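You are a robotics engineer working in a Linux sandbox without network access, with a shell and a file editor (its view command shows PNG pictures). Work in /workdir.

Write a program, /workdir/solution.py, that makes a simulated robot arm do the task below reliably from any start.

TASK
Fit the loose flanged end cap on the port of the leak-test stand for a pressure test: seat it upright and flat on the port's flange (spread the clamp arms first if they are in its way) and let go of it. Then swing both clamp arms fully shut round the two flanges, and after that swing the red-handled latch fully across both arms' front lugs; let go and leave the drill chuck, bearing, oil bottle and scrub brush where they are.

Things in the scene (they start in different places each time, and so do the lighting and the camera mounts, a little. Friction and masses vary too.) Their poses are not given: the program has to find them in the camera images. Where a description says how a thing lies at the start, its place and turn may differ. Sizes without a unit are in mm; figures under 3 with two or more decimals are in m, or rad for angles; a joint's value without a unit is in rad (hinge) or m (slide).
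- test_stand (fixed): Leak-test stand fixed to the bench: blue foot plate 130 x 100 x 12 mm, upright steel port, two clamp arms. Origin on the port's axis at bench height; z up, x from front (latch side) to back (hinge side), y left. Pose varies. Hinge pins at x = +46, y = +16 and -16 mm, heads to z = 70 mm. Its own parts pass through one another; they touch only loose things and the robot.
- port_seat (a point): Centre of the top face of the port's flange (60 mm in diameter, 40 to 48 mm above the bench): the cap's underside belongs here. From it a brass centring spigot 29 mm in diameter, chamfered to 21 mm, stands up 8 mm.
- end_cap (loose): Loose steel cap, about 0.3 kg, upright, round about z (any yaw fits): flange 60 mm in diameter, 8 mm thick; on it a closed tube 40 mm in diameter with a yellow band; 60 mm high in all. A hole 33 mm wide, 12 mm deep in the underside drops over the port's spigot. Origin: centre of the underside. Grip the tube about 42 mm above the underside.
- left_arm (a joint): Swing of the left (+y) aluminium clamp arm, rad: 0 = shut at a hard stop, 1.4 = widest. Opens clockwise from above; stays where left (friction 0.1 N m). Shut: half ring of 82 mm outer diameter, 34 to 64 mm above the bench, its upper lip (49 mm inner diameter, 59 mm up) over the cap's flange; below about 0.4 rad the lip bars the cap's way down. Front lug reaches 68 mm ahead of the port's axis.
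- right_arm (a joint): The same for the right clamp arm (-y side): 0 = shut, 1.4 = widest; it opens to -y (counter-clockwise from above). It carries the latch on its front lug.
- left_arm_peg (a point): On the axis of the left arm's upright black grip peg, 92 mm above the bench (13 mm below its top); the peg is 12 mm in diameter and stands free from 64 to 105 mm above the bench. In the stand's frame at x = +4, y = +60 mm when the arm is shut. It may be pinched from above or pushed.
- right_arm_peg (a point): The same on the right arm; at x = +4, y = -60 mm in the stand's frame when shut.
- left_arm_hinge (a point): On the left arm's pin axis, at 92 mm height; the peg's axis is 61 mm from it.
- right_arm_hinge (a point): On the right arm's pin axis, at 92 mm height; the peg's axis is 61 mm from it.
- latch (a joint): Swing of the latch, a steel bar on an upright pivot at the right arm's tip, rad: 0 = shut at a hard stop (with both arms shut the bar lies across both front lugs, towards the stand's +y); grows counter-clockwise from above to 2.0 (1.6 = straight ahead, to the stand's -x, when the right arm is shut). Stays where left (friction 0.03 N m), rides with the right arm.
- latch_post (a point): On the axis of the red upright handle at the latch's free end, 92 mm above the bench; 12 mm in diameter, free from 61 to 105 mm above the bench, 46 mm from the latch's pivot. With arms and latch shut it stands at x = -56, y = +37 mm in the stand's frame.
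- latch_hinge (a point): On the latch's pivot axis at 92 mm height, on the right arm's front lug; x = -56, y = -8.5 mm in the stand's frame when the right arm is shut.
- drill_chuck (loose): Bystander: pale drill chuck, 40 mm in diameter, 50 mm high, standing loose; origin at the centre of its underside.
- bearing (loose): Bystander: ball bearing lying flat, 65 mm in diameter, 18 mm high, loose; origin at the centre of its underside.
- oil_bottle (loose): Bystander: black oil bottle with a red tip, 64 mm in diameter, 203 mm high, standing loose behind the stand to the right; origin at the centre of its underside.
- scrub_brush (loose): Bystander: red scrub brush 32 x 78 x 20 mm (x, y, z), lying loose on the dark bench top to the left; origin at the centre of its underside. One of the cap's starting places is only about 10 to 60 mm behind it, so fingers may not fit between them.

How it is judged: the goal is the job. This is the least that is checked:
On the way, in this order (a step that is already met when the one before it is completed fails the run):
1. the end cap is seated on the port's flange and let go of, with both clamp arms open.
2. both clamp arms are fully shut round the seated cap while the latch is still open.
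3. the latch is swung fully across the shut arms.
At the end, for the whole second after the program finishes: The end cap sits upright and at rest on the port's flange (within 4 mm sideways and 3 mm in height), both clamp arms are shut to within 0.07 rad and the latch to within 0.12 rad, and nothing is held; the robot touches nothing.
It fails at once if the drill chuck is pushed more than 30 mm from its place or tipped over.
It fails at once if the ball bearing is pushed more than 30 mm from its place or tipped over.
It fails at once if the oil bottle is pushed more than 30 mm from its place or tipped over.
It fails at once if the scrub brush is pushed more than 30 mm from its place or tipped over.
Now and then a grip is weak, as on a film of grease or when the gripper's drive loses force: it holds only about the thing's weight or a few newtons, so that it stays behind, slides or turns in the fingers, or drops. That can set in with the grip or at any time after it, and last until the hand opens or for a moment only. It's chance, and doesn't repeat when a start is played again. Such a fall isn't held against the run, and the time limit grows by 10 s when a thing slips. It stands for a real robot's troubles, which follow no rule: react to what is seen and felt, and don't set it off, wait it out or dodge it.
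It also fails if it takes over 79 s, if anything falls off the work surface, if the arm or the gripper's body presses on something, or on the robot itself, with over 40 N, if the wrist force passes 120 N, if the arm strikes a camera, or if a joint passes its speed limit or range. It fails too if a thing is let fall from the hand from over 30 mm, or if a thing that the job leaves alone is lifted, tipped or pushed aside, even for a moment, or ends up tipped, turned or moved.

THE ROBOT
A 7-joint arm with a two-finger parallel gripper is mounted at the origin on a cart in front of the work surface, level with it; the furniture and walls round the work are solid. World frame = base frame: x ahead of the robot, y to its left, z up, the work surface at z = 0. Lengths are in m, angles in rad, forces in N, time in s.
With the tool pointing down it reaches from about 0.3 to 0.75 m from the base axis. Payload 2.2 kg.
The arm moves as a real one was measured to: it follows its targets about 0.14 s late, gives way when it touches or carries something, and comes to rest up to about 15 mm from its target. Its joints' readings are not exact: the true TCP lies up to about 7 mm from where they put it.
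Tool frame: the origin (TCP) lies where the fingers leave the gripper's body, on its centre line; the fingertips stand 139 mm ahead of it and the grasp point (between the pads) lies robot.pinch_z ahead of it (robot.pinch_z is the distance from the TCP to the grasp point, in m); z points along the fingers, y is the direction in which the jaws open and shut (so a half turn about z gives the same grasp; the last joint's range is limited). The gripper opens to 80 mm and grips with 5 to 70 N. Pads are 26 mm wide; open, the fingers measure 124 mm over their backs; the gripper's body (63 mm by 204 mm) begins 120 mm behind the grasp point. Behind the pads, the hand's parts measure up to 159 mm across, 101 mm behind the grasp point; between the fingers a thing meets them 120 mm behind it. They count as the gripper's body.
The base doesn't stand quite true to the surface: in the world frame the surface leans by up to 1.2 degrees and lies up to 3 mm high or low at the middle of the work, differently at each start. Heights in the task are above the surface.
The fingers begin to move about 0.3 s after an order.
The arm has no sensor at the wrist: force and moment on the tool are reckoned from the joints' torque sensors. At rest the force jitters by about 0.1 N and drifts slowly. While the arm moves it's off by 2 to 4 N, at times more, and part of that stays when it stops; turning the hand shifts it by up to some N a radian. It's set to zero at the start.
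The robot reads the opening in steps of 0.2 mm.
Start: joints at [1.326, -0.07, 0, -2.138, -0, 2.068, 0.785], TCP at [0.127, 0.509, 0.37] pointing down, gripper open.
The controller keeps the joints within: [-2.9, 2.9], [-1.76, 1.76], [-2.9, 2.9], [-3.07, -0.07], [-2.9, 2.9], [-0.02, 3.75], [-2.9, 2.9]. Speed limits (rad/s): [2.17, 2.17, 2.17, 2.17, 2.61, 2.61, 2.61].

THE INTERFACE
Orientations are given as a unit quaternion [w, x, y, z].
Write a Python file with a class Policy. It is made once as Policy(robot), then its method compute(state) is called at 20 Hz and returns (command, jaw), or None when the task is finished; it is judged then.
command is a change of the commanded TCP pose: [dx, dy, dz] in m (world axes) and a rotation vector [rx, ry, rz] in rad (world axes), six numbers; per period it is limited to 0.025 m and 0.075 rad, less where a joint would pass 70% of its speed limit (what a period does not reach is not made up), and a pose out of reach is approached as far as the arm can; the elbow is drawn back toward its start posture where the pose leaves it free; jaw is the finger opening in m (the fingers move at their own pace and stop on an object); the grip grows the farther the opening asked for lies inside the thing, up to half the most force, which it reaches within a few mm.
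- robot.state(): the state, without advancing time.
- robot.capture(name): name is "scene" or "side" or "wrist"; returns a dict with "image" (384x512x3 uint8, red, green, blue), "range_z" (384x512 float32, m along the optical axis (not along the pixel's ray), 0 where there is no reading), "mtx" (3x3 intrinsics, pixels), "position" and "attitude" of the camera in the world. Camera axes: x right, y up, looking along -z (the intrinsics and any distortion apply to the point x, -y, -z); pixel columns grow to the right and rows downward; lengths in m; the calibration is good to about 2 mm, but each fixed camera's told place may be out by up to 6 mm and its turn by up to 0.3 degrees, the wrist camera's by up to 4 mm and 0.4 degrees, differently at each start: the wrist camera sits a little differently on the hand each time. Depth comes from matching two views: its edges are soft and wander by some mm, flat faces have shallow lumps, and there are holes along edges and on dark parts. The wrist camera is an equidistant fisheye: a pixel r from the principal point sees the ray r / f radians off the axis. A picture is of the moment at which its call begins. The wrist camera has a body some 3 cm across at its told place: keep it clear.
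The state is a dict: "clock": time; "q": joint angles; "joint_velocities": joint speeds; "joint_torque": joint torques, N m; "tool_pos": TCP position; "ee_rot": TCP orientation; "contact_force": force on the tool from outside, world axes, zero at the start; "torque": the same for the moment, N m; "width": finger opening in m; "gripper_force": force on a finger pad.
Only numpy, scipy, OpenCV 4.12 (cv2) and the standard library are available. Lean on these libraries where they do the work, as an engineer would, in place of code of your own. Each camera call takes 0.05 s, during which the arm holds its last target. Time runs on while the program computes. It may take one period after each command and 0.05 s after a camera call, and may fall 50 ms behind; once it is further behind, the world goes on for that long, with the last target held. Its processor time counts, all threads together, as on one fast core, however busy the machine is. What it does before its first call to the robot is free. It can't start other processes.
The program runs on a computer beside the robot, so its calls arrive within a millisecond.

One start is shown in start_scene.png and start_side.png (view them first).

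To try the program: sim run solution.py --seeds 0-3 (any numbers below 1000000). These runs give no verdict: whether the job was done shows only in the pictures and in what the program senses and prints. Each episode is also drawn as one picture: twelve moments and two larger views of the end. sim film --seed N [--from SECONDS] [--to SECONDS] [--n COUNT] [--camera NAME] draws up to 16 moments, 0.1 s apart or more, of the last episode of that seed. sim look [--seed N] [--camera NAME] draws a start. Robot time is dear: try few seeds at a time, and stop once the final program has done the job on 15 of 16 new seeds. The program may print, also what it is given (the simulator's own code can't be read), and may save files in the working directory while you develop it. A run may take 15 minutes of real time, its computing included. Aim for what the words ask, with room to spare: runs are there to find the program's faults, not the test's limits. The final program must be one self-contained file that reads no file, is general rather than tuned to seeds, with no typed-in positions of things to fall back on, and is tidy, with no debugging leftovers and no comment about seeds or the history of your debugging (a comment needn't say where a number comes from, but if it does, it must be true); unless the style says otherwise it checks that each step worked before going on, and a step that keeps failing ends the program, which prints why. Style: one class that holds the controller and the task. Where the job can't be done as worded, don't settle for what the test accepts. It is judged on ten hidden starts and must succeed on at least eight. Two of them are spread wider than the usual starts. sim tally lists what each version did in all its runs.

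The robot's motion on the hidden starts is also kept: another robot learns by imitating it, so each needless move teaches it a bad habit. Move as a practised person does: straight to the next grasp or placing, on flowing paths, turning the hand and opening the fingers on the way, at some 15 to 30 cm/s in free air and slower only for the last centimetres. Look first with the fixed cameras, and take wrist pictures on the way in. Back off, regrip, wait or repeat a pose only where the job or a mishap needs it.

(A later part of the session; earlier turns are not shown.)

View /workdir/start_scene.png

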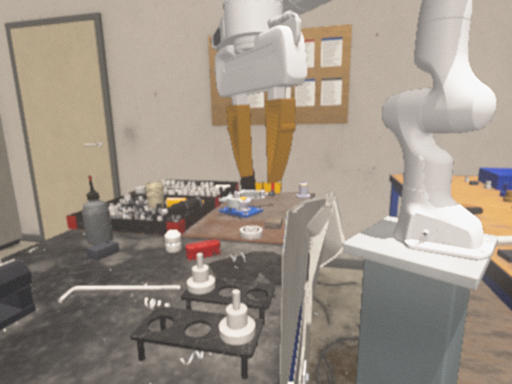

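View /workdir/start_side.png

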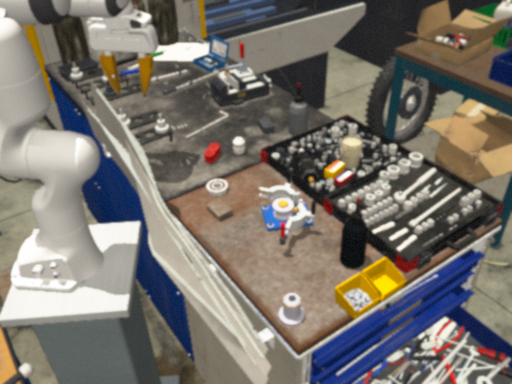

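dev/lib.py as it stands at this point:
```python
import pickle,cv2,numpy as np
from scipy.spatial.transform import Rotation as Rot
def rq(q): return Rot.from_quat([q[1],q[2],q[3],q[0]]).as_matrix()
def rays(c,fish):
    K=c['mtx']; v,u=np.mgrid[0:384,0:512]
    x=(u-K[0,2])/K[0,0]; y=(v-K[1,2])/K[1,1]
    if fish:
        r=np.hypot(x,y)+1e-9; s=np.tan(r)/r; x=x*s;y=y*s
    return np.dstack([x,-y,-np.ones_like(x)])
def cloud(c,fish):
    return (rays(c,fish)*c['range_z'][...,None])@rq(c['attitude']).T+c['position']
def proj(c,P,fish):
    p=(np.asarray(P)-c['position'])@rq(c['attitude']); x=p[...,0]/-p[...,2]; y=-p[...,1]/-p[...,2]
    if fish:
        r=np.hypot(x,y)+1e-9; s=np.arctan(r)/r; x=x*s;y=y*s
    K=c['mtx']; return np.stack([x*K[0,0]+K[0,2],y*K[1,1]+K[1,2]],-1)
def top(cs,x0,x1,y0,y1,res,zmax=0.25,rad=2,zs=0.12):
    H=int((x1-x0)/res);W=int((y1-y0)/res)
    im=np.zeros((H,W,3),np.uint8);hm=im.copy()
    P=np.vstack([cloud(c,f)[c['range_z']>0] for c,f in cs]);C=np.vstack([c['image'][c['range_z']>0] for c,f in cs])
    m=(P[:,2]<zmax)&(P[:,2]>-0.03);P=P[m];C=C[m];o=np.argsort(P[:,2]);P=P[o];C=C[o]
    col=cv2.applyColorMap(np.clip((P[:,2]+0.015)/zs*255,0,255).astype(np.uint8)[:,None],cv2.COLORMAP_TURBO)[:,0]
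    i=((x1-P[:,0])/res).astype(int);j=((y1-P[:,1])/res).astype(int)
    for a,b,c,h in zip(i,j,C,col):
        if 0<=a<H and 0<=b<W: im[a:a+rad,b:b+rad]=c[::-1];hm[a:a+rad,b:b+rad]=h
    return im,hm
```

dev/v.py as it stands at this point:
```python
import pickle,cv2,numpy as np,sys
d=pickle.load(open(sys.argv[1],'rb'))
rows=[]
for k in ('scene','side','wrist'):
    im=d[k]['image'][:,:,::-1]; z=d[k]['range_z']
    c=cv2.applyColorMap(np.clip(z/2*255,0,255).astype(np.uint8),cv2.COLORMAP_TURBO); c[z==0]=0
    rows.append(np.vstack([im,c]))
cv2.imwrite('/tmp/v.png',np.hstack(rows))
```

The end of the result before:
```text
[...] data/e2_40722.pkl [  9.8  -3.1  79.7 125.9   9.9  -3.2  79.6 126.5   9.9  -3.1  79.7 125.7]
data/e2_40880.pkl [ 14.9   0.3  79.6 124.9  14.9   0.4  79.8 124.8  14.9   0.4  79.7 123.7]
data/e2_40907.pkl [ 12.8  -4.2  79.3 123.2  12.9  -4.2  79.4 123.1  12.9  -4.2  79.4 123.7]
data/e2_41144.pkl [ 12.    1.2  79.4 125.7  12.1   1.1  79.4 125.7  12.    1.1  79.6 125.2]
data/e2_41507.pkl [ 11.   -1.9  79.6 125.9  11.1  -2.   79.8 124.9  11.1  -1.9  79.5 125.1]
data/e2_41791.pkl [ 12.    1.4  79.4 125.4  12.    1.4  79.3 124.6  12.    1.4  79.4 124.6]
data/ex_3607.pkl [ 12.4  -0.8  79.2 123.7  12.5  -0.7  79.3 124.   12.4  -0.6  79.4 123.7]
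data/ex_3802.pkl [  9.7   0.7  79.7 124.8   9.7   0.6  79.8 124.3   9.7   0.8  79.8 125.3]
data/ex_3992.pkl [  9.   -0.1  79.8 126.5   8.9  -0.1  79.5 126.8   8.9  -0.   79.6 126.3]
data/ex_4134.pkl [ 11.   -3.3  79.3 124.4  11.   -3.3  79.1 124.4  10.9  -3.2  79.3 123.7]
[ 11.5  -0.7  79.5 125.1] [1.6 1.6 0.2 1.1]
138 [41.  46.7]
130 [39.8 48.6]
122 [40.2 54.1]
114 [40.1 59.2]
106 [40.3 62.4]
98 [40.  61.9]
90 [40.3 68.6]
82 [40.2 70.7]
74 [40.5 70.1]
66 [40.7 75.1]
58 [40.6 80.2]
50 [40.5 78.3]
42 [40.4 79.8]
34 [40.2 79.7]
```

```bash
cd /workdir; cat > solution.py <<'E'
"""Seat the end cap on the leak-test stand, shut both clamp arms, then shut the latch.

The fixed cameras give the layout; wrist pictures taken on the way in refine it. The hand follows
overlapping smooth strokes. Pegs and latch handle are pushed with the pad of a half-open hand.
Lengths are in m, angles in rad. A hand pose is (x, y, z, yaw) of the grasp point.
"""
from types import SimpleNamespace

import cv2
import numpy as np
from scipy.optimize import least_squares, minimize
from scipy.spatial import cKDTree
from scipy.spatial.transform import Rotation

# The stand, in its own frame.
PLATE = (-0.055, 0.075, 0.050, 0.012)  # front, back, half width, height
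SEAT_Z, ARM_TOP, HANDLE_TOP, HANDLE_RADIUS = 0.048, 0.064, 0.105, 0.006
LEFT, RIGHT, LATCH = range(3)
JOINT_NAMES = ("left arm", "right arm", "latch")
TURN = (-1, 1, 1)  # +1 where a joint opens counter-clockwise
PIVOTS = np.array([[0.046, 0.016, 0], [0.046, -0.016, 0], [-0.056, -0.0085, 0]])
HANDLES = np.array([[0.004, 0.060, 0], [0.004, -0.060, 0], [-0.056, 0.037, 0]])
SHUT = (0.04, 0.04, 0.08)  # a joint seen below this angle counts as shut
ARM_BARS, ARM_CLEAR, ARM_SPREAD = 0.52, 0.62, 0.80  # lip touches the cap / leaves room / goal

# The cap.
CAP_HEIGHT, TUBE_RADIUS, FLANGE_RADIUS, FLANGE_HEIGHT, GRIP_HEIGHT = 0.060, 0.020, 0.030, 0.008, 0.042

# The hand.
TIP = 0.0186  # fingertips ahead of the grasp point
FINGER_FACE = 0.012  # tool x of the fingers' face towards the wrist camera
JAW_PICK, JAW_GRIP, JAW_RELEASE, JAW_PUSH = 0.068, 0.028, 0.058, 0.030
PUSH_HEIGHT = 0.101  # grasp point above the bench while pushing a handle
SPEED, TURN_RATE, ACCELERATION = 0.30, 1.25, 0.9  # peaks within a stroke

# The arm: link table (a, d, sine of the twist), and each joint's lag and friction dead band.
LINKS = ((0, 0.333, 0), (0, 0, -1), (0, 0.316, 1), (0.0825, 0, 1), (-0.0825, 0.384, -1), (0, 0, 1),
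         (0.088, 0, 1))
JOINT_LAG = np.array([0.17, 0.26, 0.14, 0.23, 0.14, 0.28, 0.175])
DEAD_BAND = np.array([0.0062, 0.005, 0.003, 0.007, 0.02, 0.006, 0.019])
JOINT_SPEED = np.array([2.17, 2.17, 2.17, 2.17, 2.61, 2.61, 2.61])
PERIOD, LAG = 0.05, 0.2
UP = np.array([0.0, 0.0, 1.0])


def unit(v):
    return v / np.linalg.norm(v)


def spin(angle):
    c, s = np.cos(angle), np.sin(angle)
    return np.array([[c, -s, 0], [s, c, 0], [0, 0, 1]])


def from_quaternion(q):
    return Rotation.from_quat(q, scalar_first=True).as_matrix()


def from_vector(v):
    return cv2.Rodrigues(np.asarray(v, float))[0]


def to_vector(rot):
    return Rotation.from_matrix(rot).as_rotvec()


def upright(up, yaw):
    """Frame with z along `up`, turned by `yaw`."""
    return from_vector(np.cross(UP, up)) @ spin(yaw)


def grid(xs, ys, zs):
    return np.stack(np.meshgrid(xs, ys, zs), -1).reshape(-1, 3)


def ring(radius, z, count=24):
    a = np.linspace(0, 2 * np.pi, count, endpoint=False)
    return np.c_[radius * np.cos(a), radius * np.sin(a), np.full(count, z)]


def arm_top(side):
    """Points on the top face of a shut clamp arm: ring, front lug and the spur under the peg."""
    p = grid(np.arange(-0.067, 0.045, 0.003), np.arange(0.0045, 0.056, 0.0027), [ARM_TOP])
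    x, y = p[:, 0], p[:, 1]
    r = np.hypot(x, y)
    keep = ((r > 0.0245) & (r < 0.041) & (y > 0.34 * r) | (x < -0.035) & (y < 0.0135)
            | (r > 0.04) & (abs(x - 0.003) < 0.008))
    return p[keep] * [1, -TURN[side], 1]


def post(joint):
    """Points inside a joint's upright handle when everything is shut."""
    return HANDLES[joint] + np.vstack([ring(0.004, z, 8) for z in np.linspace(0.07, HANDLE_TOP, 6)])


ARM_TOPS = (arm_top(LEFT), arm_top(RIGHT))


def swung(points, joint, angles):
    """Where points riding on a joint lie in the stand's frame at the given joint angles."""
    points = (points - PIVOTS[joint]) @ spin(TURN[joint] * angles[joint]).T + PIVOTS[joint]
    return swung(points, RIGHT, angles) if joint == LATCH else points


def with_angle(angles, joint, angle):
    return [angle if j == joint else a for j, a in enumerate(angles)]


class Policy:
    def __init__(self, robot):
        self.robot = robot
        self.state = robot.state()
        self.script = self.task()
        self.jaw = self.state["width"]

        # Controller: the reference is `base` plus all strokes, on the program's own clock.
        position, self.sent_rot = self.hand()
        self.sent_pos = self.state["tool_pos"].copy()
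        self.base = np.r_[position, np.arctan2(self.sent_rot[1, 0], self.sent_rot[0, 0])]
        self.strokes = []
        self.time, self.clock = 0.0, self.state["clock"]
        self.hand_up = UP.copy()
        self.integral, self.trim = np.zeros(6), np.zeros(6)
        self.yielding = False

        # What is known of the scene.
        self.rays = {}
        self.mount_error = np.zeros(3)
        self.bench_point, self.up = np.zeros(3), UP.copy()
        self.stand, self.stand_yaw, self.angles = None, 0.0, np.zeros(3)
        self.cap, self.cap_axis = None, UP.copy()
        self.cap_in_hand = np.array([0, 0, GRIP_HEIGHT])
        self.clutter = np.zeros((0, 3))

    def compute(self, state):
        self.sense(state)
        try:
            next(self.script)
        except StopIteration:
            return None
        except RuntimeError as reason:
            print(f"Stopped: {reason}")
            return None
        return self.servo(), self.jaw

    # ------------------------------------------------------------------ the task

    def task(self):
        self.survey()
        yield from self.fit_cap()
        yield from self.close_clamp()
        print("The cap is seated, both arms are shut and the latch is across.")

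    def fit_cap(self):
        for _ in range(5):
            yield from self.spread_arms()
            if (yield from self.pick()) and (yield from self.place()):
                return
        raise RuntimeError("the cap could not be seated")

    def spread_arms(self):
        for side in (LEFT, RIGHT):
            for _ in range(3):
                goal = self.spread_angle(side)
                if self.angles[side] > min(ARM_CLEAR, goal - 0.05):
                    break
                yield from self.swing(side, lambda: self.spread_angle(side))
            else:
                raise RuntimeError(f"the {JOINT_NAMES[side]} does not open")

    def close_clamp(self):
        tries = [0, 0, 0]
        while unshut := [j for j in (LEFT, RIGHT, LATCH) if self.angles[j] > SHUT[j]]:
            joint = unshut[0]
            tries[joint] += 1
            if tries[joint] > 4:
                raise RuntimeError(f"the {JOINT_NAMES[joint]} does not shut")
            if joint != LATCH and self.angles[LATCH] < 0.6:
                yield from self.swing(LATCH, lambda: 1.4)
            yield from self.swing(joint, lambda: 0.0, earlier=range(joint))
            if self.angles[LATCH] <= SHUT[LATCH]:
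                yield from self.withdraw()

    def withdraw(self):
        """Rise clear of the stand and check the result."""
        yield from self.until(self.move(self.aim() + [0, 0, 0.075, 0], 0.8) + 0.1)
        view = self.look("wrist")
        if not self.see_stand(view):
            raise RuntimeError("the stand is not seen for the last check")
        if not self.cap_is_seated(view):
            raise RuntimeError("the cap is no longer on its seat")

    def pick(self):
        """Grip the cap's tube from above; true if it is between the fingers."""
        here = self.aim()
        final_yaw = self.push_yaw(LEFT, self.angles[LEFT], 0.0, self.angles[LEFT])
        there, back = (np.linalg.norm((self.cap - p)[:2]) for p in (here[:3], self.stand))
        yaw = self.grip_yaw(here[3] + (final_yaw - here[3]) * there / (there + back))

        def goal():
            return np.r_[self.cap + GRIP_HEIGHT * self.up, yaw]

        def sight(view):
            nonlocal yaw
            found = self.see_cap(view)
            if found:
                self.note_clutter(view)
                yaw = self.grip_yaw(yaw)
            return found

        self.jaw = JAW_PICK
        if not (yield from self.approach(goal, 0.070, TIP, sight)):
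            self.find_cap()
            return False
        arrival = self.move(goal(), 0.85)
        yield from self.until(arrival - 0.5)
        if self.see_cap(self.look("wrist")):
            self.move(goal(), 0.4)
        yield from self.until(arrival - 0.15)
        self.jaw = JAW_GRIP
        deadline = self.time + 1.3
        while self.state["gripper_force"] < 15 and self.time < deadline:
            yield
        if self.holding():
            return True
        yield from self.let_go()
        return False

    def place(self):
        """Carry the cap to the port, seat it and let go; true if it is seen on its seat."""
        yaw = self.push_yaw(LEFT, self.angles[LEFT], 0.0, self.angles[LEFT])
        home = self.aim()

        def goal():
            return np.r_[self.in_world([0, 0, SEAT_Z]) - self.attitude(yaw) @ self.cap_in_hand, yaw]

        def sight(view):
            self.see_held_cap(view)
            return self.see_stand(view)

        yield from self.approach(goal, 0.045, GRIP_HEIGHT, sight, abort=lambda: not self.holding())
        if self.holding() and min(self.angles[:2]) < ARM_BARS:
            yield from self.approach(lambda: home, 0.045, GRIP_HEIGHT, lambda view: True)
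            yield from self.lower(lambda: home, 0.01)
        elif self.holding():
            for _ in range(3):
                yield from self.lower(goal, 0.018, sight)
                view = self.look("wrist")
                self.see_held_cap(view)
                if not self.holding() or self.cap_is_seated(view):
                    break
                yield from self.until(self.move(goal() + [0, 0, 0.035, 0], 0.5) + LAG)
                sight(self.look("wrist"))
        yield from self.let_go()
        if self.cap_is_seated(self.look("wrist")):
            return True
        self.find_cap()
        return False

    def lower(self, goal, slow_span, sight=None):
        """Go down to a pose, slowly over the last part, until the cap is felt to land."""
        near = self.move(goal() + [0, 0, slow_span, 0], 0.75)
        yield from self.until(near - 0.4)
        if sight:
            sight(self.look("wrist"))
            self.move(goal() + [0, 0, slow_span, 0], 0.4)
        yield from self.until(near - 0.1)
        end = self.move(goal() - [0, 0, 0.003, 0], 0.9)
        free = self.state["contact_force"][2]
        while self.time < end + LAG and self.state["contact_force"][2] - free < 7:
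            self.yielding = self.hand()[0][2] - goal()[2] < 0.008
            yield
        self.halt()

    def let_go(self):
        self.jaw = JAW_RELEASE
        deadline = self.time + 1.2
        while self.state["width"] < JAW_RELEASE - 0.012 and self.time < deadline:
            yield

    def holding(self):
        return abs(self.state["width"] - 2 * TUBE_RADIUS) < 0.006

    def swing(self, joint, target, earlier=()):
        """Straddle a joint's handle and push it round to the angle `target()`.

        Gives up before touching it if one of the `earlier` joints is seen not to be shut.
        """
        def goal():
            return self.push_pose(joint, self.angles[joint], self.angles[joint], target())

        def undone():
            return any(self.angles[j] > SHUT[j] for j in earlier)

        yield from self.approach(goal, 0.043, TIP, self.see_stand, JAW_PUSH, undone)
        if undone():
            return
        yield from self.until(self.move(goal(), 0.6) - 0.1)

        start, end = self.angles[joint], target()
        first, last = (self.push_pose(joint, a, start, end) for a in (start, end))
        lead = np.sign(end - start) * TURN[joint] * np.r_[spin(last[3])[:, 1], 0] * (1 if joint == LEFT else -1)
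        play = JAW_PUSH / 2 - HANDLE_RADIUS

        def arc(u):
            angle = start + (end - start) * u
            pose = self.push_pose(joint, angle, start, end)
            return pose - first + spin4(pose[3] - last[3], lead) * (play - 0.002) * min(1, 3 * u)

        arrival = self.stroke(arc, 0.55 + 0.6 * abs(end - start))
        if end == 0:
            yield from self.until(arrival - 0.15)
            arrival = self.move(self.aim() + lead * 0.009, 0.5)
            free = self.state["contact_force"] @ lead[:3]
            while self.time < arrival + LAG and free - self.state["contact_force"] @ lead[:3] < 8:
                yield
            self.halt()
        else:
            yield from self.until(arrival + 0.1)
        self.angles[joint] = end
        self.move(self.aim() - lead * 0.005, 0.3)
        yield from self.until(self.time + 0.1)

    # ------------------------------------------------------------------ planning

    def in_world(self, points):
        return self.stand + np.asarray(points) @ upright(self.up, self.stand_yaw).T

    def bench_z(self, xy):
        return self.bench_point[2] - (xy[..., :2] - self.bench_point[:2]) @ self.up[:2] / self.up[2]

    def yaw_range(self, position):
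        """Hand yaws that keep the last joint off its limits."""
        bearing = np.arctan2(position[1], position[0])
        return bearing - 1.95, bearing + 3.4

    def push_yaw(self, joint, start, end, angle):
        """Hand yaw with the jaws roughly along the handle's path and the camera towards the right."""
        angle = (start + end) / 2 + (0.5 if joint == LATCH else 0.3) * (angle - (start + end) / 2)
        angles = with_angle(self.angles, joint, angle)
        handle, pivot = swung(np.array([HANDLES[joint], PIVOTS[joint]]), joint, angles)
        along = (handle - pivot) * (1 if joint == RIGHT else -1)
        yaw = self.stand_yaw + (np.arctan2(along[1], along[0]) + 1.5 * np.pi) % (2 * np.pi) - 1.5 * np.pi
        return np.clip(yaw, *self.yaw_range(self.in_world(handle)))

    def push_pose(self, joint, angle, start, end):
        handle = swung(HANDLES[joint], joint, with_angle(self.angles, joint, angle))
        return np.r_[self.in_world(handle + PUSH_HEIGHT * UP), self.push_yaw(joint, start, end, angle)]

    def moving_parts(self, angles, joints=(LEFT, RIGHT, LATCH)):
        """Points (x, y, height) on the stand's arms, pegs and latch."""
        bar = np.linspace(PIVOTS[LATCH], HANDLES[LATCH], 10) + ARM_TOP * UP
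        parts = np.vstack([swung(np.vstack([(*ARM_TOPS, bar)[j], post(j)]), j, angles) for j in joints])
        return np.c_[self.in_world(parts)[:, :2], parts[:, 2]]

    def obstacles(self):
        return np.vstack([self.clutter, self.moving_parts(self.angles)])

    def spread_angle(self, side):
        """The widest useful opening of an arm that keeps it off the things near by."""
        tall = self.clutter[self.clutter[:, 2] > 0.03, :2]
        tree = cKDTree(np.vstack([tall, (self.cap + ring(TUBE_RADIUS, 0))[:, :2]]))
        for angle in np.arange(ARM_SPREAD, ARM_CLEAR, -0.03):
            parts = self.moving_parts(with_angle(self.angles, side, angle), ((LEFT,), (RIGHT, LATCH))[side])
            if tree.query(parts[:, :2])[0].min() > 0.012:
                return angle
        return ARM_CLEAR

    def grip_yaw(self, wanted):
        """The yaw nearest to `wanted` at which the hand comes down on the cap with room to spare."""
        points = self.obstacles() - [*self.cap[:2], GRIP_HEIGHT - TIP - 0.010]
        points = points[(points[:, 2] > 0) & (np.hypot(points[:, 0], points[:, 1]) < 0.14)]
        is_body = points[:, 2] > 0.12
        half = np.c_[np.where(is_body, 0.032, 0.014),
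                     np.where(is_body, 0.102, JAW_PICK / 2 + np.clip(0.015 + 0.3 * points[:, 2], 0.022, 0.04))]
        low, high = self.yaw_range(self.cap)
        yaws = np.unique(np.clip(wanted + np.arange(-2.4, 2.41, 0.1), low, high))

        def room(yaw):
            gaps = np.linalg.norm(np.maximum(abs(points @ spin(yaw))[:, :2] - half, 0), axis=1)
            return np.mean(np.sort(np.r_[np.minimum(gaps, 0.02), [0.02] * 4])[:4]) - 1e-4 * np.sum(gaps == 0)

        return max(yaws, key=lambda yaw: room(yaw) - 0.005 * abs(yaw - wanted))

    def approach(self, goal, hover, hang, sight, jaw=None, abort=lambda: False):
        """Fly over all obstacles to above `goal()`, steering by wrist pictures on the way in.

        `hang` is how far the hand or its load reaches below the grasp point. Returns just before
        arrival, so that the descent blends in; true if `sight` found what it looked for.
        """
        start, end = self.aim(), goal()
        travel = end[:2] - start[:2]
        distance = max(np.linalg.norm(travel), 1e-6)
        points = self.obstacles()
        along = np.clip((points[:, :2] - start[:2]) @ travel / distance ** 2, 0, 1)
        near = np.linalg.norm(points[:, :2] - start[:2] - along[:, None] * travel, axis=1) < 0.06
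        needed = points[near, 2] + self.bench_z(points[near]) + hang + 0.02
        passed = np.clip(along[near] + 0.06 / distance, 0, 1)
        top = max(start[2], end[2] + hover, needed.max(initial=0))
        height = max(end[2] + hover, (top - (top - needed) / passed).max(initial=0))

        if top > start[2] + 0.005:
            risen = self.move(start + [0, 0, top - start[2], 0])
            yield from self.until(self.time + 0.5 * (risen - self.time), abort)
        self.jaw = jaw or self.jaw
        arrival = self.move(np.r_[end[:2], height, end[3]])
        seen = False
        for gap in (0.13, 0.065, 0.012):
            yield from self.until(arrival + 0.4, lambda: abort() or self.gap() < gap)
            if abort():
                return False
            if sight(self.look("wrist")):
                seen, end = True, goal()
                arrival = max(arrival, self.move(np.r_[end[:2], height, end[3]], at_least=arrival - self.time))
            if seen and gap < 0.1:
                break
            yield
        yield from self.until(arrival - 0.3, abort)
        return seen

    # ------------------------------------------------------------------ motion control

    def sense(self, state):
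        self.state = state
        self.time += min(state["clock"] - self.clock, 2 * PERIOD)
        self.clock = state["clock"]

    def hand(self):
        rot = from_quaternion(self.state["ee_rot"])
        return self.state["tool_pos"] + self.robot.pinch_z * rot[:, 2], rot

    def attitude(self, yaw):
        return upright(self.hand_up, yaw) * [1, -1, -1]

    def reference(self, time):
        return self.base + sum(path((1 - np.cos(np.pi * np.clip((time - begin) / span, 0, 1))) / 2)
                               for begin, span, path in self.strokes)

    def aim(self):
        """The pose at which the strokes under way will end."""
        return self.reference(np.inf)

    def gap(self):
        return np.linalg.norm(self.aim()[:2] - self.hand()[0][:2])

    def stroke(self, path, span):
        """Add the displacement path(0..1) to the motion; returns the time at which it ends."""
        self.strokes.append((self.time, span, path))
        return self.time + span

    def move(self, pose, at_least=0.0):
        step = pose - self.aim()
        length = np.linalg.norm(step[:3])
        span = max(at_least, 0.3, np.pi / 2 * max(length / SPEED, abs(step[3]) / TURN_RATE),
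                   np.pi * np.sqrt(length / (2 * ACCELERATION)))
        return self.stroke(lambda u: step * u, span)

    def halt(self):
        """End all strokes where the hand is now."""
        self.base = np.r_[self.hand()[0], self.reference(self.time)[3]]
        self.strokes = []
        self.yielding = False

    def until(self, time, event=lambda: False):
        while self.time < time and not event():
            yield

    def jacobian(self, point):
        frame, columns = np.eye(4), []
        for (a, d, twist), q in zip(LINKS, self.state["q"]):
            flat = 1 - abs(twist)
            frame = frame @ [[1, 0, 0, a], [0, flat, -twist, -d * twist], [0, twist, flat, d * flat], [0, 0, 0, 1]]
            frame[:3, :3] = frame[:3, :3] @ spin(q)
            columns.append(np.r_[np.cross(frame[:3, 2], point - frame[:3, 3]), frame[:3, 2]])
        return np.array(columns).T

    def servo(self):
        """The command that makes the hand follow the reference, LAG behind it."""
        while self.strokes and sum(self.strokes[0][:2]) < self.time - LAG:
            self.base = self.base + self.strokes.pop(0)[2](1.0)
        self.hand_up = unit(self.hand_up + 0.15 * (self.up - self.hand_up))
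        position, rot = self.hand()
        jacobian = self.jacobian(position)
        inverse = np.linalg.pinv(jacobian, 0.01)

        if not self.yielding:
            due = self.reference(self.time - LAG)
            error = np.r_[due[:3] - position, to_vector(self.attitude(due[3]) @ rot.T)]
            rate = (self.reference(self.time - 0.05) - self.reference(self.time - 0.15)) / 0.1
            joint_rate = inverse @ np.r_[rate[:3], 0, 0, rate[3]]
            friction = 0.8 * DEAD_BAND * np.tanh((inverse @ error + 0.15 * joint_rate) / (0.6 * DEAD_BAND))
            bound = np.repeat([0.004, 0.012], 3)
            gain = 1.5 / (1 + np.linalg.norm(rate[:3]) / 0.05)
            self.integral = np.clip(self.integral + gain * PERIOD * np.clip(error, -bound, bound),
                                    -3 * bound, 3 * bound)
            self.trim = (jacobian @ ((JOINT_LAG - LAG) * joint_rate + friction)
                         + np.clip(error, -3 * bound, 3 * bound) + self.integral)

        pose = self.reference(self.time)
        rot = from_vector(self.trim[3:]) @ self.attitude(pose[3])
        tcp = pose[:3] + self.trim[:3] - self.robot.pinch_z * rot[:, 2]
        command = np.r_[tcp - self.sent_pos, to_vector(rot @ self.sent_rot.T)]
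        joint_step = np.linalg.pinv(self.jacobian(self.state["tool_pos"]), 0.01) @ command
        command /= max(1, np.linalg.norm(command[:3]) / 0.024, np.linalg.norm(command[3:]) / 0.074,
                       np.max(abs(joint_step) / (0.6 * JOINT_SPEED * PERIOD)))
        self.sent_pos = self.sent_pos + command[:3]
        self.sent_rot = from_vector(command[3:]) @ self.sent_rot
        return command

    # ------------------------------------------------------------------ pictures

    def look(self, name):
        """Take a picture; returns it with each pixel's world point and height above the bench."""
        self.sense(self.robot.state())
        hand, hand_rot = self.hand()
        shot = self.robot.capture(name)
        width = self.state["width"]
        self.sense(self.robot.state())
        view = SimpleNamespace(fisheye=name == "wrist", mtx=shot["mtx"], rot=from_quaternion(shot["attitude"]),
                               origin=shot["position"], depth=shot["range_z"], hand=hand, hand_rot=hand_rot,
                               width=width, hsv=cv2.cvtColor(shot["image"], cv2.COLOR_RGB2HSV))
        if name not in self.rays:
            rows, cols = np.indices(view.depth.shape)
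            x, y = (cols - view.mtx[0, 2]) / view.mtx[0, 0], (rows - view.mtx[1, 2]) / view.mtx[1, 1]
            r = np.hypot(x, y) + 1e-9
            scale = np.tan(r) / r if view.fisheye else 1
            self.rays[name] = np.dstack([x * scale, -y * scale, -np.ones_like(x)]).astype(np.float32)
        if view.fisheye:
            view.origin = view.origin - hand_rot @ self.mount_error
        view.points = cv2.transform(self.rays[name] * view.depth[..., None], np.c_[view.rot, view.origin])
        view.points[view.depth == 0] = np.nan
        self.fit_bench(view)
        return view

    def fit_bench(self, view):
        """Fit the bench's plane; the wrist camera's fit becomes the reference for the hand."""
        p = view.points[::5, ::5].reshape(-1, 3).astype(float)
        reach = np.hypot(p[:, 0], p[:, 1])
        p = p[(abs(p[:, 2]) < 0.03) & (p[:, 0] > 0.2) & (reach > 0.33) & (reach < 0.8)]
        point, up = self.bench_point, self.up
        if len(p) > 300:
            design, keep = np.c_[p[:, :2], np.ones(len(p))], p[:, 2] < np.median(p[:, 2]) + 0.008
            for tolerance in (0.006, 0.004, 0.003, 0.002, 0.002):
                plane = np.linalg.lstsq(design[keep], p[keep, 2], rcond=None)[0]
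                keep = abs(design @ plane - p[:, 2]) < tolerance
            point, up = p[keep].mean(0), unit(np.r_[-plane[:2], 1])
            if view.fisheye:
                self.bench_point, self.up = point, up
        view.bench_point, view.up = point, up
        view.height = view.points @ up.astype(np.float32) - np.float32(point @ up)

    @staticmethod
    def sample(view, image, points):
        """Values of a float image where world points appear in it; NaN outside the picture."""
        p = (points.reshape(-1, 3) - view.origin) @ view.rot
        r = np.hypot(p[:, 0], p[:, 1]) + 1e-9
        scale = np.arctan2(r, -p[:, 2]) / r if view.fisheye else -1 / p[:, 2]
        pixels = p[:, :2] * scale[:, None] * [view.mtx[0, 0], -view.mtx[1, 1]] + view.mtx[:2, 2]
        pixels = pixels.astype(np.float32).reshape(-1, points.shape[-2], 2)
        return cv2.remap(image, pixels, None, cv2.INTER_LINEAR, borderValue=np.nan).reshape(points.shape[:-1])

    @staticmethod
    def colour(view, hue, saturation):
        """Mask of the pixels within a range of OpenCV hues and above a saturation."""
        return cv2.inRange(view.hsv, (hue[0], saturation, 30), (hue[1], 255, 255)) > 0

    @staticmethod
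    def on_bench(view, point):
        return point - view.up * ((point - view.bench_point) @ view.up)

    def calibrate_wrist(self, view):
        """Find how far the wrist camera sits from its told place, from the open fingers' faces."""
        p = (view.points[view.depth > 0] - view.hand) @ view.hand_rot
        x, y = p[(p[:, 2] > -0.045) & (p[:, 2] < 0.005), :2].T
        beyond = abs(y) - view.width / 2
        pads = [y[(abs(x) < 0.006) & (abs(beyond) < 0.006) & (y * side > 0)] for side in (-1, 1)]
        face = x[(abs(beyond - 0.01) < 0.005) & (abs(x - FINGER_FACE) < 0.008)]
        if min(map(len, (*pads, face))) > 50:
            self.mount_error = np.array([np.median(face) - FINGER_FACE, np.mean([np.median(v) for v in pads]), 0])

    def survey(self):
        self.calibrate_wrist(self.look("wrist"))
        views = [self.look("side"), self.look("scene")]
        self.find_stand(views[0])
        self.find_cap(views)

    # ------------------------------------------------------------------ seeing the stand

    def find_stand(self, view):
        """Rough pose and joint angles of the stand from a fixed camera."""
        reach = np.hypot(view.points[..., 0], view.points[..., 1])
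        blue = self.colour(view, (95, 125), 70) & (view.height > -0.005) & (view.height < 0.045) & (reach < 0.85)
        count, labels = cv2.connectedComponents(cv2.dilate(np.uint8(blue), np.ones((11, 11))))
        if count < 2:
            raise RuntimeError("the stand's blue plate is not seen")
        blue &= labels == np.bincount(labels[blue]).argmax()
        near = np.linalg.norm(view.points - view.points[blue].mean(0), axis=2) < 0.08
        brass = self.colour(view, (12, 35), 110) & near & (view.height > 0.035) & (view.hsv[..., 2] > 110)
        if brass.sum() < 5:
            raise RuntimeError("the port's brass spigot is not seen")
        ray = np.median(view.points[brass], 0) - view.origin
        spigot = view.origin + ray * (0.053 - (view.origin - view.bench_point) @ view.up) / (ray @ view.up)
        origin = self.on_bench(view, spigot)

        bench = (view.height < 0.02) & ~blue
        plate_map = cv2.GaussianBlur(np.float32(blue) - bench, (0, 0), 0.7)
        saturation, value = view.hsv[..., 1], view.hsv[..., 2]
        pale = (saturation < 60) & (value > 1.1 * np.median(value[bench & near])) & ~(view.height < 0.03)
        arm_map = cv2.GaussianBlur(np.float32(pale) + (view.height > 0.045) - 1, (0, 0), 0.7)
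        plate = grid(np.linspace(*PLATE[:2], 24), np.linspace(-PLATE[2], PLATE[2], 19), [PLATE[3]])
        steps = np.arange(0, 1.41, 0.05)
        sweeps = [np.array([swung(ARM_TOPS[s][::3], s, (a, a)) for a in steps]) for s in (LEFT, RIGHT)]

        def score(image, points, yaw, shift=(0, 0)):
            world = origin + [*shift, 0] + points @ upright(view.up, yaw).T
            return np.nan_to_num(self.sample(view, image, world)).mean(-1)

        def best_at(yaw):
            arms = [score(arm_map, sweep, yaw) for sweep in sweeps]
            return 4 * score(plate_map, plate, yaw) + sum(map(max, arms)), yaw, *(steps[a.argmax()] for a in arms)

        def misfit(v):
            shift = v[3:] * 0.1
            return 2 * v[3:] @ v[3:] - 4 * score(plate_map, plate, v[0], shift) - sum(
                score(arm_map, swung(ARM_TOPS[s], s, v[1:3]), v[0], shift) for s in (LEFT, RIGHT))

        guess = np.r_[max(map(best_at, np.arange(-1.6, 1.6, 0.06)))[1:], 0, 0]
        fit = minimize(misfit, guess, method="Nelder-Mead",
                       options=dict(initial_simplex=guess + 0.04 * np.eye(6, 5), xatol=0.004, fatol=0.002)).x
        self.stand, self.stand_yaw, self.angles[:2] = origin + [*fit[3:] * 0.1, 0], fit[0], fit[1:3]
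        self.angles[LATCH] = 1.6
        self.see_latch(view)
        self.stand[2] = 0

    def see_stand(self, view):
        """Refine the stand's pose from the outlines of plate, flange and spigot, then its joints."""
        blue = self.colour(view, (95, 125), 70)
        brass = self.colour(view, (12, 35), 75) & (abs(view.height - 0.052) < 0.012)
        flange = (abs(view.height - 0.045) < 0.008) & ~blue & ~brass
        maps = [cv2.GaussianBlur(np.float32(inside) - outside, (0, 0), 0.8) for inside, outside in (
            (blue, (view.height < 0.016) & ~blue), (~blue & (abs(view.height - 0.035) < 0.022), blue), (brass, flange))]
        front, back, half, top = PLATE
        sides = [(grid([x], np.linspace(-0.044, 0.044, 16), [0]), [np.sign(x), 0, 0]) for x in (front, back)]
        sides += [(grid(np.linspace(front + 0.006, back - 0.006, 20), [y], [0]), [0, np.sign(y), 0]) for y in (-half, half)]
        circle = ring(1, 0, 40)
        outlines = [(np.vstack([p for p, _ in sides]), np.vstack([[n] * len(p) for p, n in sides]), 0, top),
                    (circle * 0.030, circle, 0.040, SEAT_Z), (circle * 0.0145, circle, SEAT_Z, 0.051)]

        origin, yaw = self.on_bench(view, self.stand), self.stand_yaw
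        for span, scale in ((0.016, 0.004), (0.008, 0.002), (0.004, 0.0007)):
            rot = upright(view.up, yaw)
            camera = (view.origin - origin) @ rot
            offsets = np.arange(-span, span + 1e-6, 0.0005)
            rows, shifts = [], []
            for image, (points, normals, low, high) in zip(maps, outlines):
                # The silhouette runs along the foot of a side facing the camera, else along its top.
                facing = np.sum((camera - points) * normals, 1) > 0
                points = points + np.where(facing, low, high)[:, None] * UP
                v = self.sample(view, image, origin + (points[:, None] + offsets[:, None] * normals[:, None]) @ rot.T)
                edge = (v[:, 3:-4] > 0) & (v[:, 4:-3] <= 0) & (v[:, :-7] > 0.6) & (v[:, 7:] < -0.6)
                at = np.where(edge, abs(offsets[3:-4]), 1).argmin(1) + 3
                found = np.flatnonzero(edge.any(1))
                inner, outer = v[found, at[found]], v[found, at[found] + 1]
                shifts.append(offsets[at[found]] + 0.0005 * inner / (inner - outer))
                rows.append(np.c_[normals[found, :2], np.cross(points[found], normals[found])[:, 2] * 10])
            rows, shifts = np.vstack(rows), np.concatenate(shifts)
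            if len(shifts) < 30:
                return False
            rows, shifts = np.vstack([rows, 0.3 * np.eye(3)]), np.r_[shifts, 0, 0, 0]
            step = least_squares(lambda v: rows @ v - shifts, np.zeros(3), lambda v: rows, loss="cauchy",
                                 f_scale=scale, max_nfev=10).x
            origin, yaw = origin + rot[:, :2] @ step[:2], yaw + step[2] * 10
        agree = rows[abs(rows @ step - shifts) < 0.0012]
        if len(agree) < 30 or np.linalg.eigvalsh(agree.T @ agree)[0] < 1:
            return False
        self.stand, self.stand_yaw = origin, yaw
        self.see_arms(view)
        self.see_latch(view)
        return True

    def see_arms(self, view):
        evidence = np.float32(abs(view.height - ARM_TOP) < 0.004) - (view.height < ARM_TOP - 0.007)
        for side in (LEFT, RIGHT):
            self.see_joint(view, side, evidence, ARM_TOPS[side], 1.45)

    def see_latch(self, view):
        red = (self.colour(view, (0, 8), 140) | self.colour(view, (170, 180), 140)) & ~(view.height < 0.04)
        self.see_joint(view, LATCH, np.float32(red) - (~red & (view.height < 0.12)) * np.float32(0.3), post(LATCH), 2.1)

    def see_joint(self, view, joint, evidence, points, widest):
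        """Set a joint's angle to where its part covers the most evidence, if enough of it is seen."""
        evidence = cv2.GaussianBlur(evidence, (0, 0), 1.5 if view.fisheye else 0.7)

        def scores(steps):
            sweep = np.array([swung(points, joint, with_angle(self.angles, joint, a)) for a in steps])
            return np.nan_to_num(self.sample(view, evidence, self.in_world(sweep))).mean(1)

        steps = np.arange(-0.05, widest, 0.04)
        steps = steps[scores(steps).argmax()] + np.arange(-0.08, 0.081, 0.005)
        fine = scores(steps)
        if fine.max() > 0.4:
            self.angles[joint] = np.average(steps, weights=np.maximum(fine - 0.93 * fine.max(), 0))

    # ------------------------------------------------------------------ seeing the cap

    def raised_points(self, view):
        """Points (x, y, height) that stand above the bench, without soft edges, hand and stand."""
        spread = cv2.morphologyEx(view.depth, cv2.MORPH_GRADIENT, np.ones((3, 3)))
        keep = (view.height > 0.012) & (view.height < 0.215) & (spread < 0.018 * view.depth)
        if view.fisheye:
            keep[1::2], keep[:, 1::2] = False, False
        world, height = view.points[keep], view.height[keep]
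        tool = (world - view.hand) @ view.hand_rot
        is_hand = (abs(tool[:, 0]) < 0.04) & (abs(tool[:, 1]) < 0.11) & (tool[:, 2] < TIP + 0.012)
        points = np.c_[world[:, :2], height][~is_hand & (np.hypot(world[:, 0], world[:, 1]) < 0.9)]
        parts = np.vstack([self.moving_parts(self.angles)[::2, :2],
                           self.in_world(grid(np.linspace(-0.04, 0.06, 9), np.linspace(-0.035, 0.035, 7), [0]))[:, :2]])
        is_stand = cKDTree(parts).query(points[:, :2], distance_upper_bound=0.018)[0] < 0.018
        return points[~is_stand | (points[:, 2] > HANDLE_TOP + 0.015)]

    def without_cap(self, points):
        return points[np.linalg.norm(points[:, :2] - self.cap[:2], axis=1) > FLANGE_RADIUS + 0.004]

    def note_clutter(self, view):
        """Add what the wrist camera sees round the cap to the known obstacles."""
        points = self.raised_points(view)
        points = points[np.linalg.norm(points[:, :2] - self.cap[:2], axis=1) < 0.12]
        self.clutter = self.without_cap(np.vstack([self.clutter, points]))

    def find_cap(self, views=None):
        """Find the upright cap with the fixed cameras: a lone tube, dark in the middle of its top."""
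        views = views or [self.look("side"), self.look("scene")]
        clouds = [self.raised_points(view) for view in views]
        tube = np.vstack([ring(0.019, z, 12) for z in (0.02, 0.03, 0.04)])
        best = (0, None)
        for view, points in zip(views, clouds):
            shade = view.hsv[..., 2].astype(np.float32)
            tree = cKDTree(points[:, :2])
            tops = points[(abs(points[:, 2] - CAP_HEIGHT + 0.003) < 0.012) & (np.hypot(*points[:, :2].T) < 0.8)]
            tops = tops[np.unique(np.round(tops[:, :2] / 0.012), axis=0, return_index=True)[1]]
            for top in tops:
                around = points[tree.query_ball_point(top[:2], 0.055)]
                upper = around[around[:, 2] > 0.042]
                if len(upper) < 15 or np.linalg.norm(upper[:, :2].std(0)) > 0.019 or upper[:, 2].max() > 0.075:
                    continue
                centre = upper[upper[:, 2] > np.percentile(upper[:, 2], 90) - 0.008].mean(0)
                if np.linalg.norm(centre[:2] - top[:2]) > 0.012:
                    continue
                bases = self.on_bench(view, centre * [1, 1, 0]) + grid(*[np.arange(-0.012, 0.013, 0.002)] * 2, [0])
                toward = unit((view.origin - centre) * [1, 1, 0])
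                rim = ring(0.026, FLANGE_HEIGHT)

                def brightness(model):
                    return self.sample(view, shade, bases[:, None] + model).mean(1)

                dot, lid = brightness(ring(0.004, CAP_HEIGHT, 6)), brightness(ring(0.016, CAP_HEIGHT))
                wall, flange = brightness(tube[tube @ toward > 0.008]), brightness(rim[rim @ toward > -0.005])
                contrast = np.nan_to_num((lid - dot + flange - wall) / (lid + flange))
                merit = contrast.max() + 0.2 - 15 * abs(np.percentile(upper[:, 2], 90) - CAP_HEIGHT)
                best = max(best, (merit, bases[contrast.argmax()]), key=lambda entry: entry[0])
        if best[1] is None:
            raise RuntimeError("the cap is not seen")
        self.cap, self.cap_axis = np.r_[best[1][:2], self.bench_z(best[1])], self.up
        self.clutter = self.without_cap(np.vstack(clouds))

    def match_cap(self, view, base, axis):
        """Fit the cap's shape to the wrist depth near a guess; returns (base, axis) or None."""
        points = view.points[::3, ::3][view.height[::3, ::3] > 0.004].astype(float)
        tool = (points - view.hand) @ view.hand_rot
        is_finger = (abs(tool[:, 1]) > view.width / 2 - 0.003) & (abs(tool[:, 0]) < 0.017) & (tool[:, 2] < TIP + 0.005)
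        points = points[~is_finger]
        across = np.linalg.svd(axis[None])[2][1:]

        def distances(v, points):
            direction = unit(axis + 20 * v[3:] @ across)
            d = points - base - v[:3]
            z = d @ direction
            r = np.sqrt(np.maximum(np.sum(d * d, 1) - z * z, 0))
            return np.minimum(np.maximum(r - TUBE_RADIUS, abs(z - CAP_HEIGHT / 2) - CAP_HEIGHT / 2),
                              np.maximum(r - FLANGE_RADIUS, abs(z - FLANGE_HEIGHT / 2) - FLANGE_HEIGHT / 2))

        v = np.zeros(5)
        for gate, scale in ((0.016, 0.003), (0.004, 0.001)):
            near = points[abs(distances(v, points)) < gate]
            if len(near) < 80:
                return None
            near = near[::len(near) // 400 + 1]
            v = least_squares(lambda v: np.r_[distances(v, near), 0.2 * v], v, loss="cauchy", f_scale=scale,
                              max_nfev=12).x
        base_found, axis_found = base + v[:3], unit(axis + 20 * v[3:] @ across)
        along = (near[abs(distances(v, near)) < 0.0015] - base_found) @ axis_found
        is_cap = len(along) > 0.7 * len(near) and np.sum(along > 0.05) > 20 and np.sum(along < 0.012) > 15
        return (base_found, axis_found) if is_cap else None

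    def see_cap(self, view):
        """Refine the place of the cap standing on the bench."""
        lid = view.points[abs(view.height - CAP_HEIGHT) < 0.003]
        centre = self.cap
        for radius in (0.035, 0.028, 0.024):
            near = lid[np.linalg.norm(lid[:, :2] - centre[:2], axis=1) < radius]
            if len(near) < 100:
                return False
            centre = near.mean(0)
        match = self.match_cap(view, self.on_bench(view, centre), view.up)
        if match:
            self.cap = self.on_bench(view, match[0] + match[1] * GRIP_HEIGHT)
        return match is not None

    def see_held_cap(self, view):
        match = self.match_cap(view, view.hand + view.hand_rot @ self.cap_in_hand, -view.hand_rot[:, 2])
        if match:
            self.cap_in_hand = (match[0] - view.hand) @ view.hand_rot
        return match is not None

    def cap_is_seated(self, view):
        seat = self.on_bench(view, self.stand) + SEAT_Z * view.up
        match = self.match_cap(view, seat, view.up)
        return (match is not None and np.linalg.norm(np.cross(match[0] - seat, view.up)) < 0.005
                and abs((match[0] - seat) @ view.up) < 0.0025 and match[1] @ view.up > np.cos(0.07))
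E
python3 - <<'E'
import re
s=open('/workdir/solution.py').read()
a=s.index("        lead = np.sign(end - start)"); b=s.index("        arrival = self.stroke(arc")
s=s[:a]+'''        chord = (last - first)[:3]
        side = np.sign(chord @ spin((first[3] + last[3]) / 2)[:, 1])
        play = JAW_PUSH / 2 - HANDLE_RADIUS

        def ahead(yaw):
            return np.r_[side * spin(yaw)[:, 1], 0]

        def arc(u):
            pose = self.push_pose(joint, start + (end - start) * u, start, end)
            return pose - first + ahead(pose[3]) * (play - 0.002) * u

        lead = ahead(last[3])
'''+s[b:]
open('/workdir/solution.py','w').write(s)
E
cat > dev/off.py <<'E'
import sys,glob,time;sys.path.insert(0,'dev');sys.path.insert(0,'.')
from lib import *
import solution as S
np.set_printoptions(precision=3,suppress=True,linewidth=220)
class R:
    pinch_z=0.1204
    def __init__(s,d): s.d=d; s.st=d.get('state') or d['log'][0][0]; s.w=d['wrist']
    def state(s): return s.st
    def capture(s,n): return s.w if n=='wrist' else s.d[n]
if __name__=='__main__':
  ims=[]
  for f in sorted(glob.glob('data/e*_*')):
    d=pickle.load(open(f,'rb'));r=R(d);p=S.Policy(r);t=time.process_time();p.survey();t=time.process_time()-t
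    print(f,'%.2fs'%t,'mount',p.mount_error*1000,'\n  side ',p.stand,'%.3f'%p.stand_yaw,p.angles,'cap',p.cap,'spread %.2f %.2f'%(p.spread_angle(0),p.spread_angle(1)),'gripyaw %.2f'%p.grip_yaw(-0.5),len(p.clutter))
    im=d['side']['image'][:,:,::-1].copy();cv2.circle(im,tuple(proj(d['side'],p.cap+[0,0,.03],0).astype(int).tolist()),16,(0,255,0),1);ims.append(im[90:350,140:440])
    for c in d['pics']:
        r.st=c['state'];r.w=c;t=time.process_time();v=p.look('wrist');t1=time.process_time();ok=p.see_stand(v);t2=time.process_time();ck=p.see_cap(v);t3=time.process_time()
        if ok or ck: print('  wrist',p.stand if ok else '','%.3f'%p.stand_yaw,p.angles,'cap',p.cap if ck else '','ms %d %d %d'%((t1-t)*1e3,(t2-t1)*1e3,(t3-t2)*1e3))
  cv2.imwrite('/tmp/v.png',np.vstack([np.hstack(ims[i*4:i*4+4]) for i in range(4)]))
E
OMP_NUM_THREADS=1 OPENBLAS_NUM_THREADS=1 python3 dev/off.py
```

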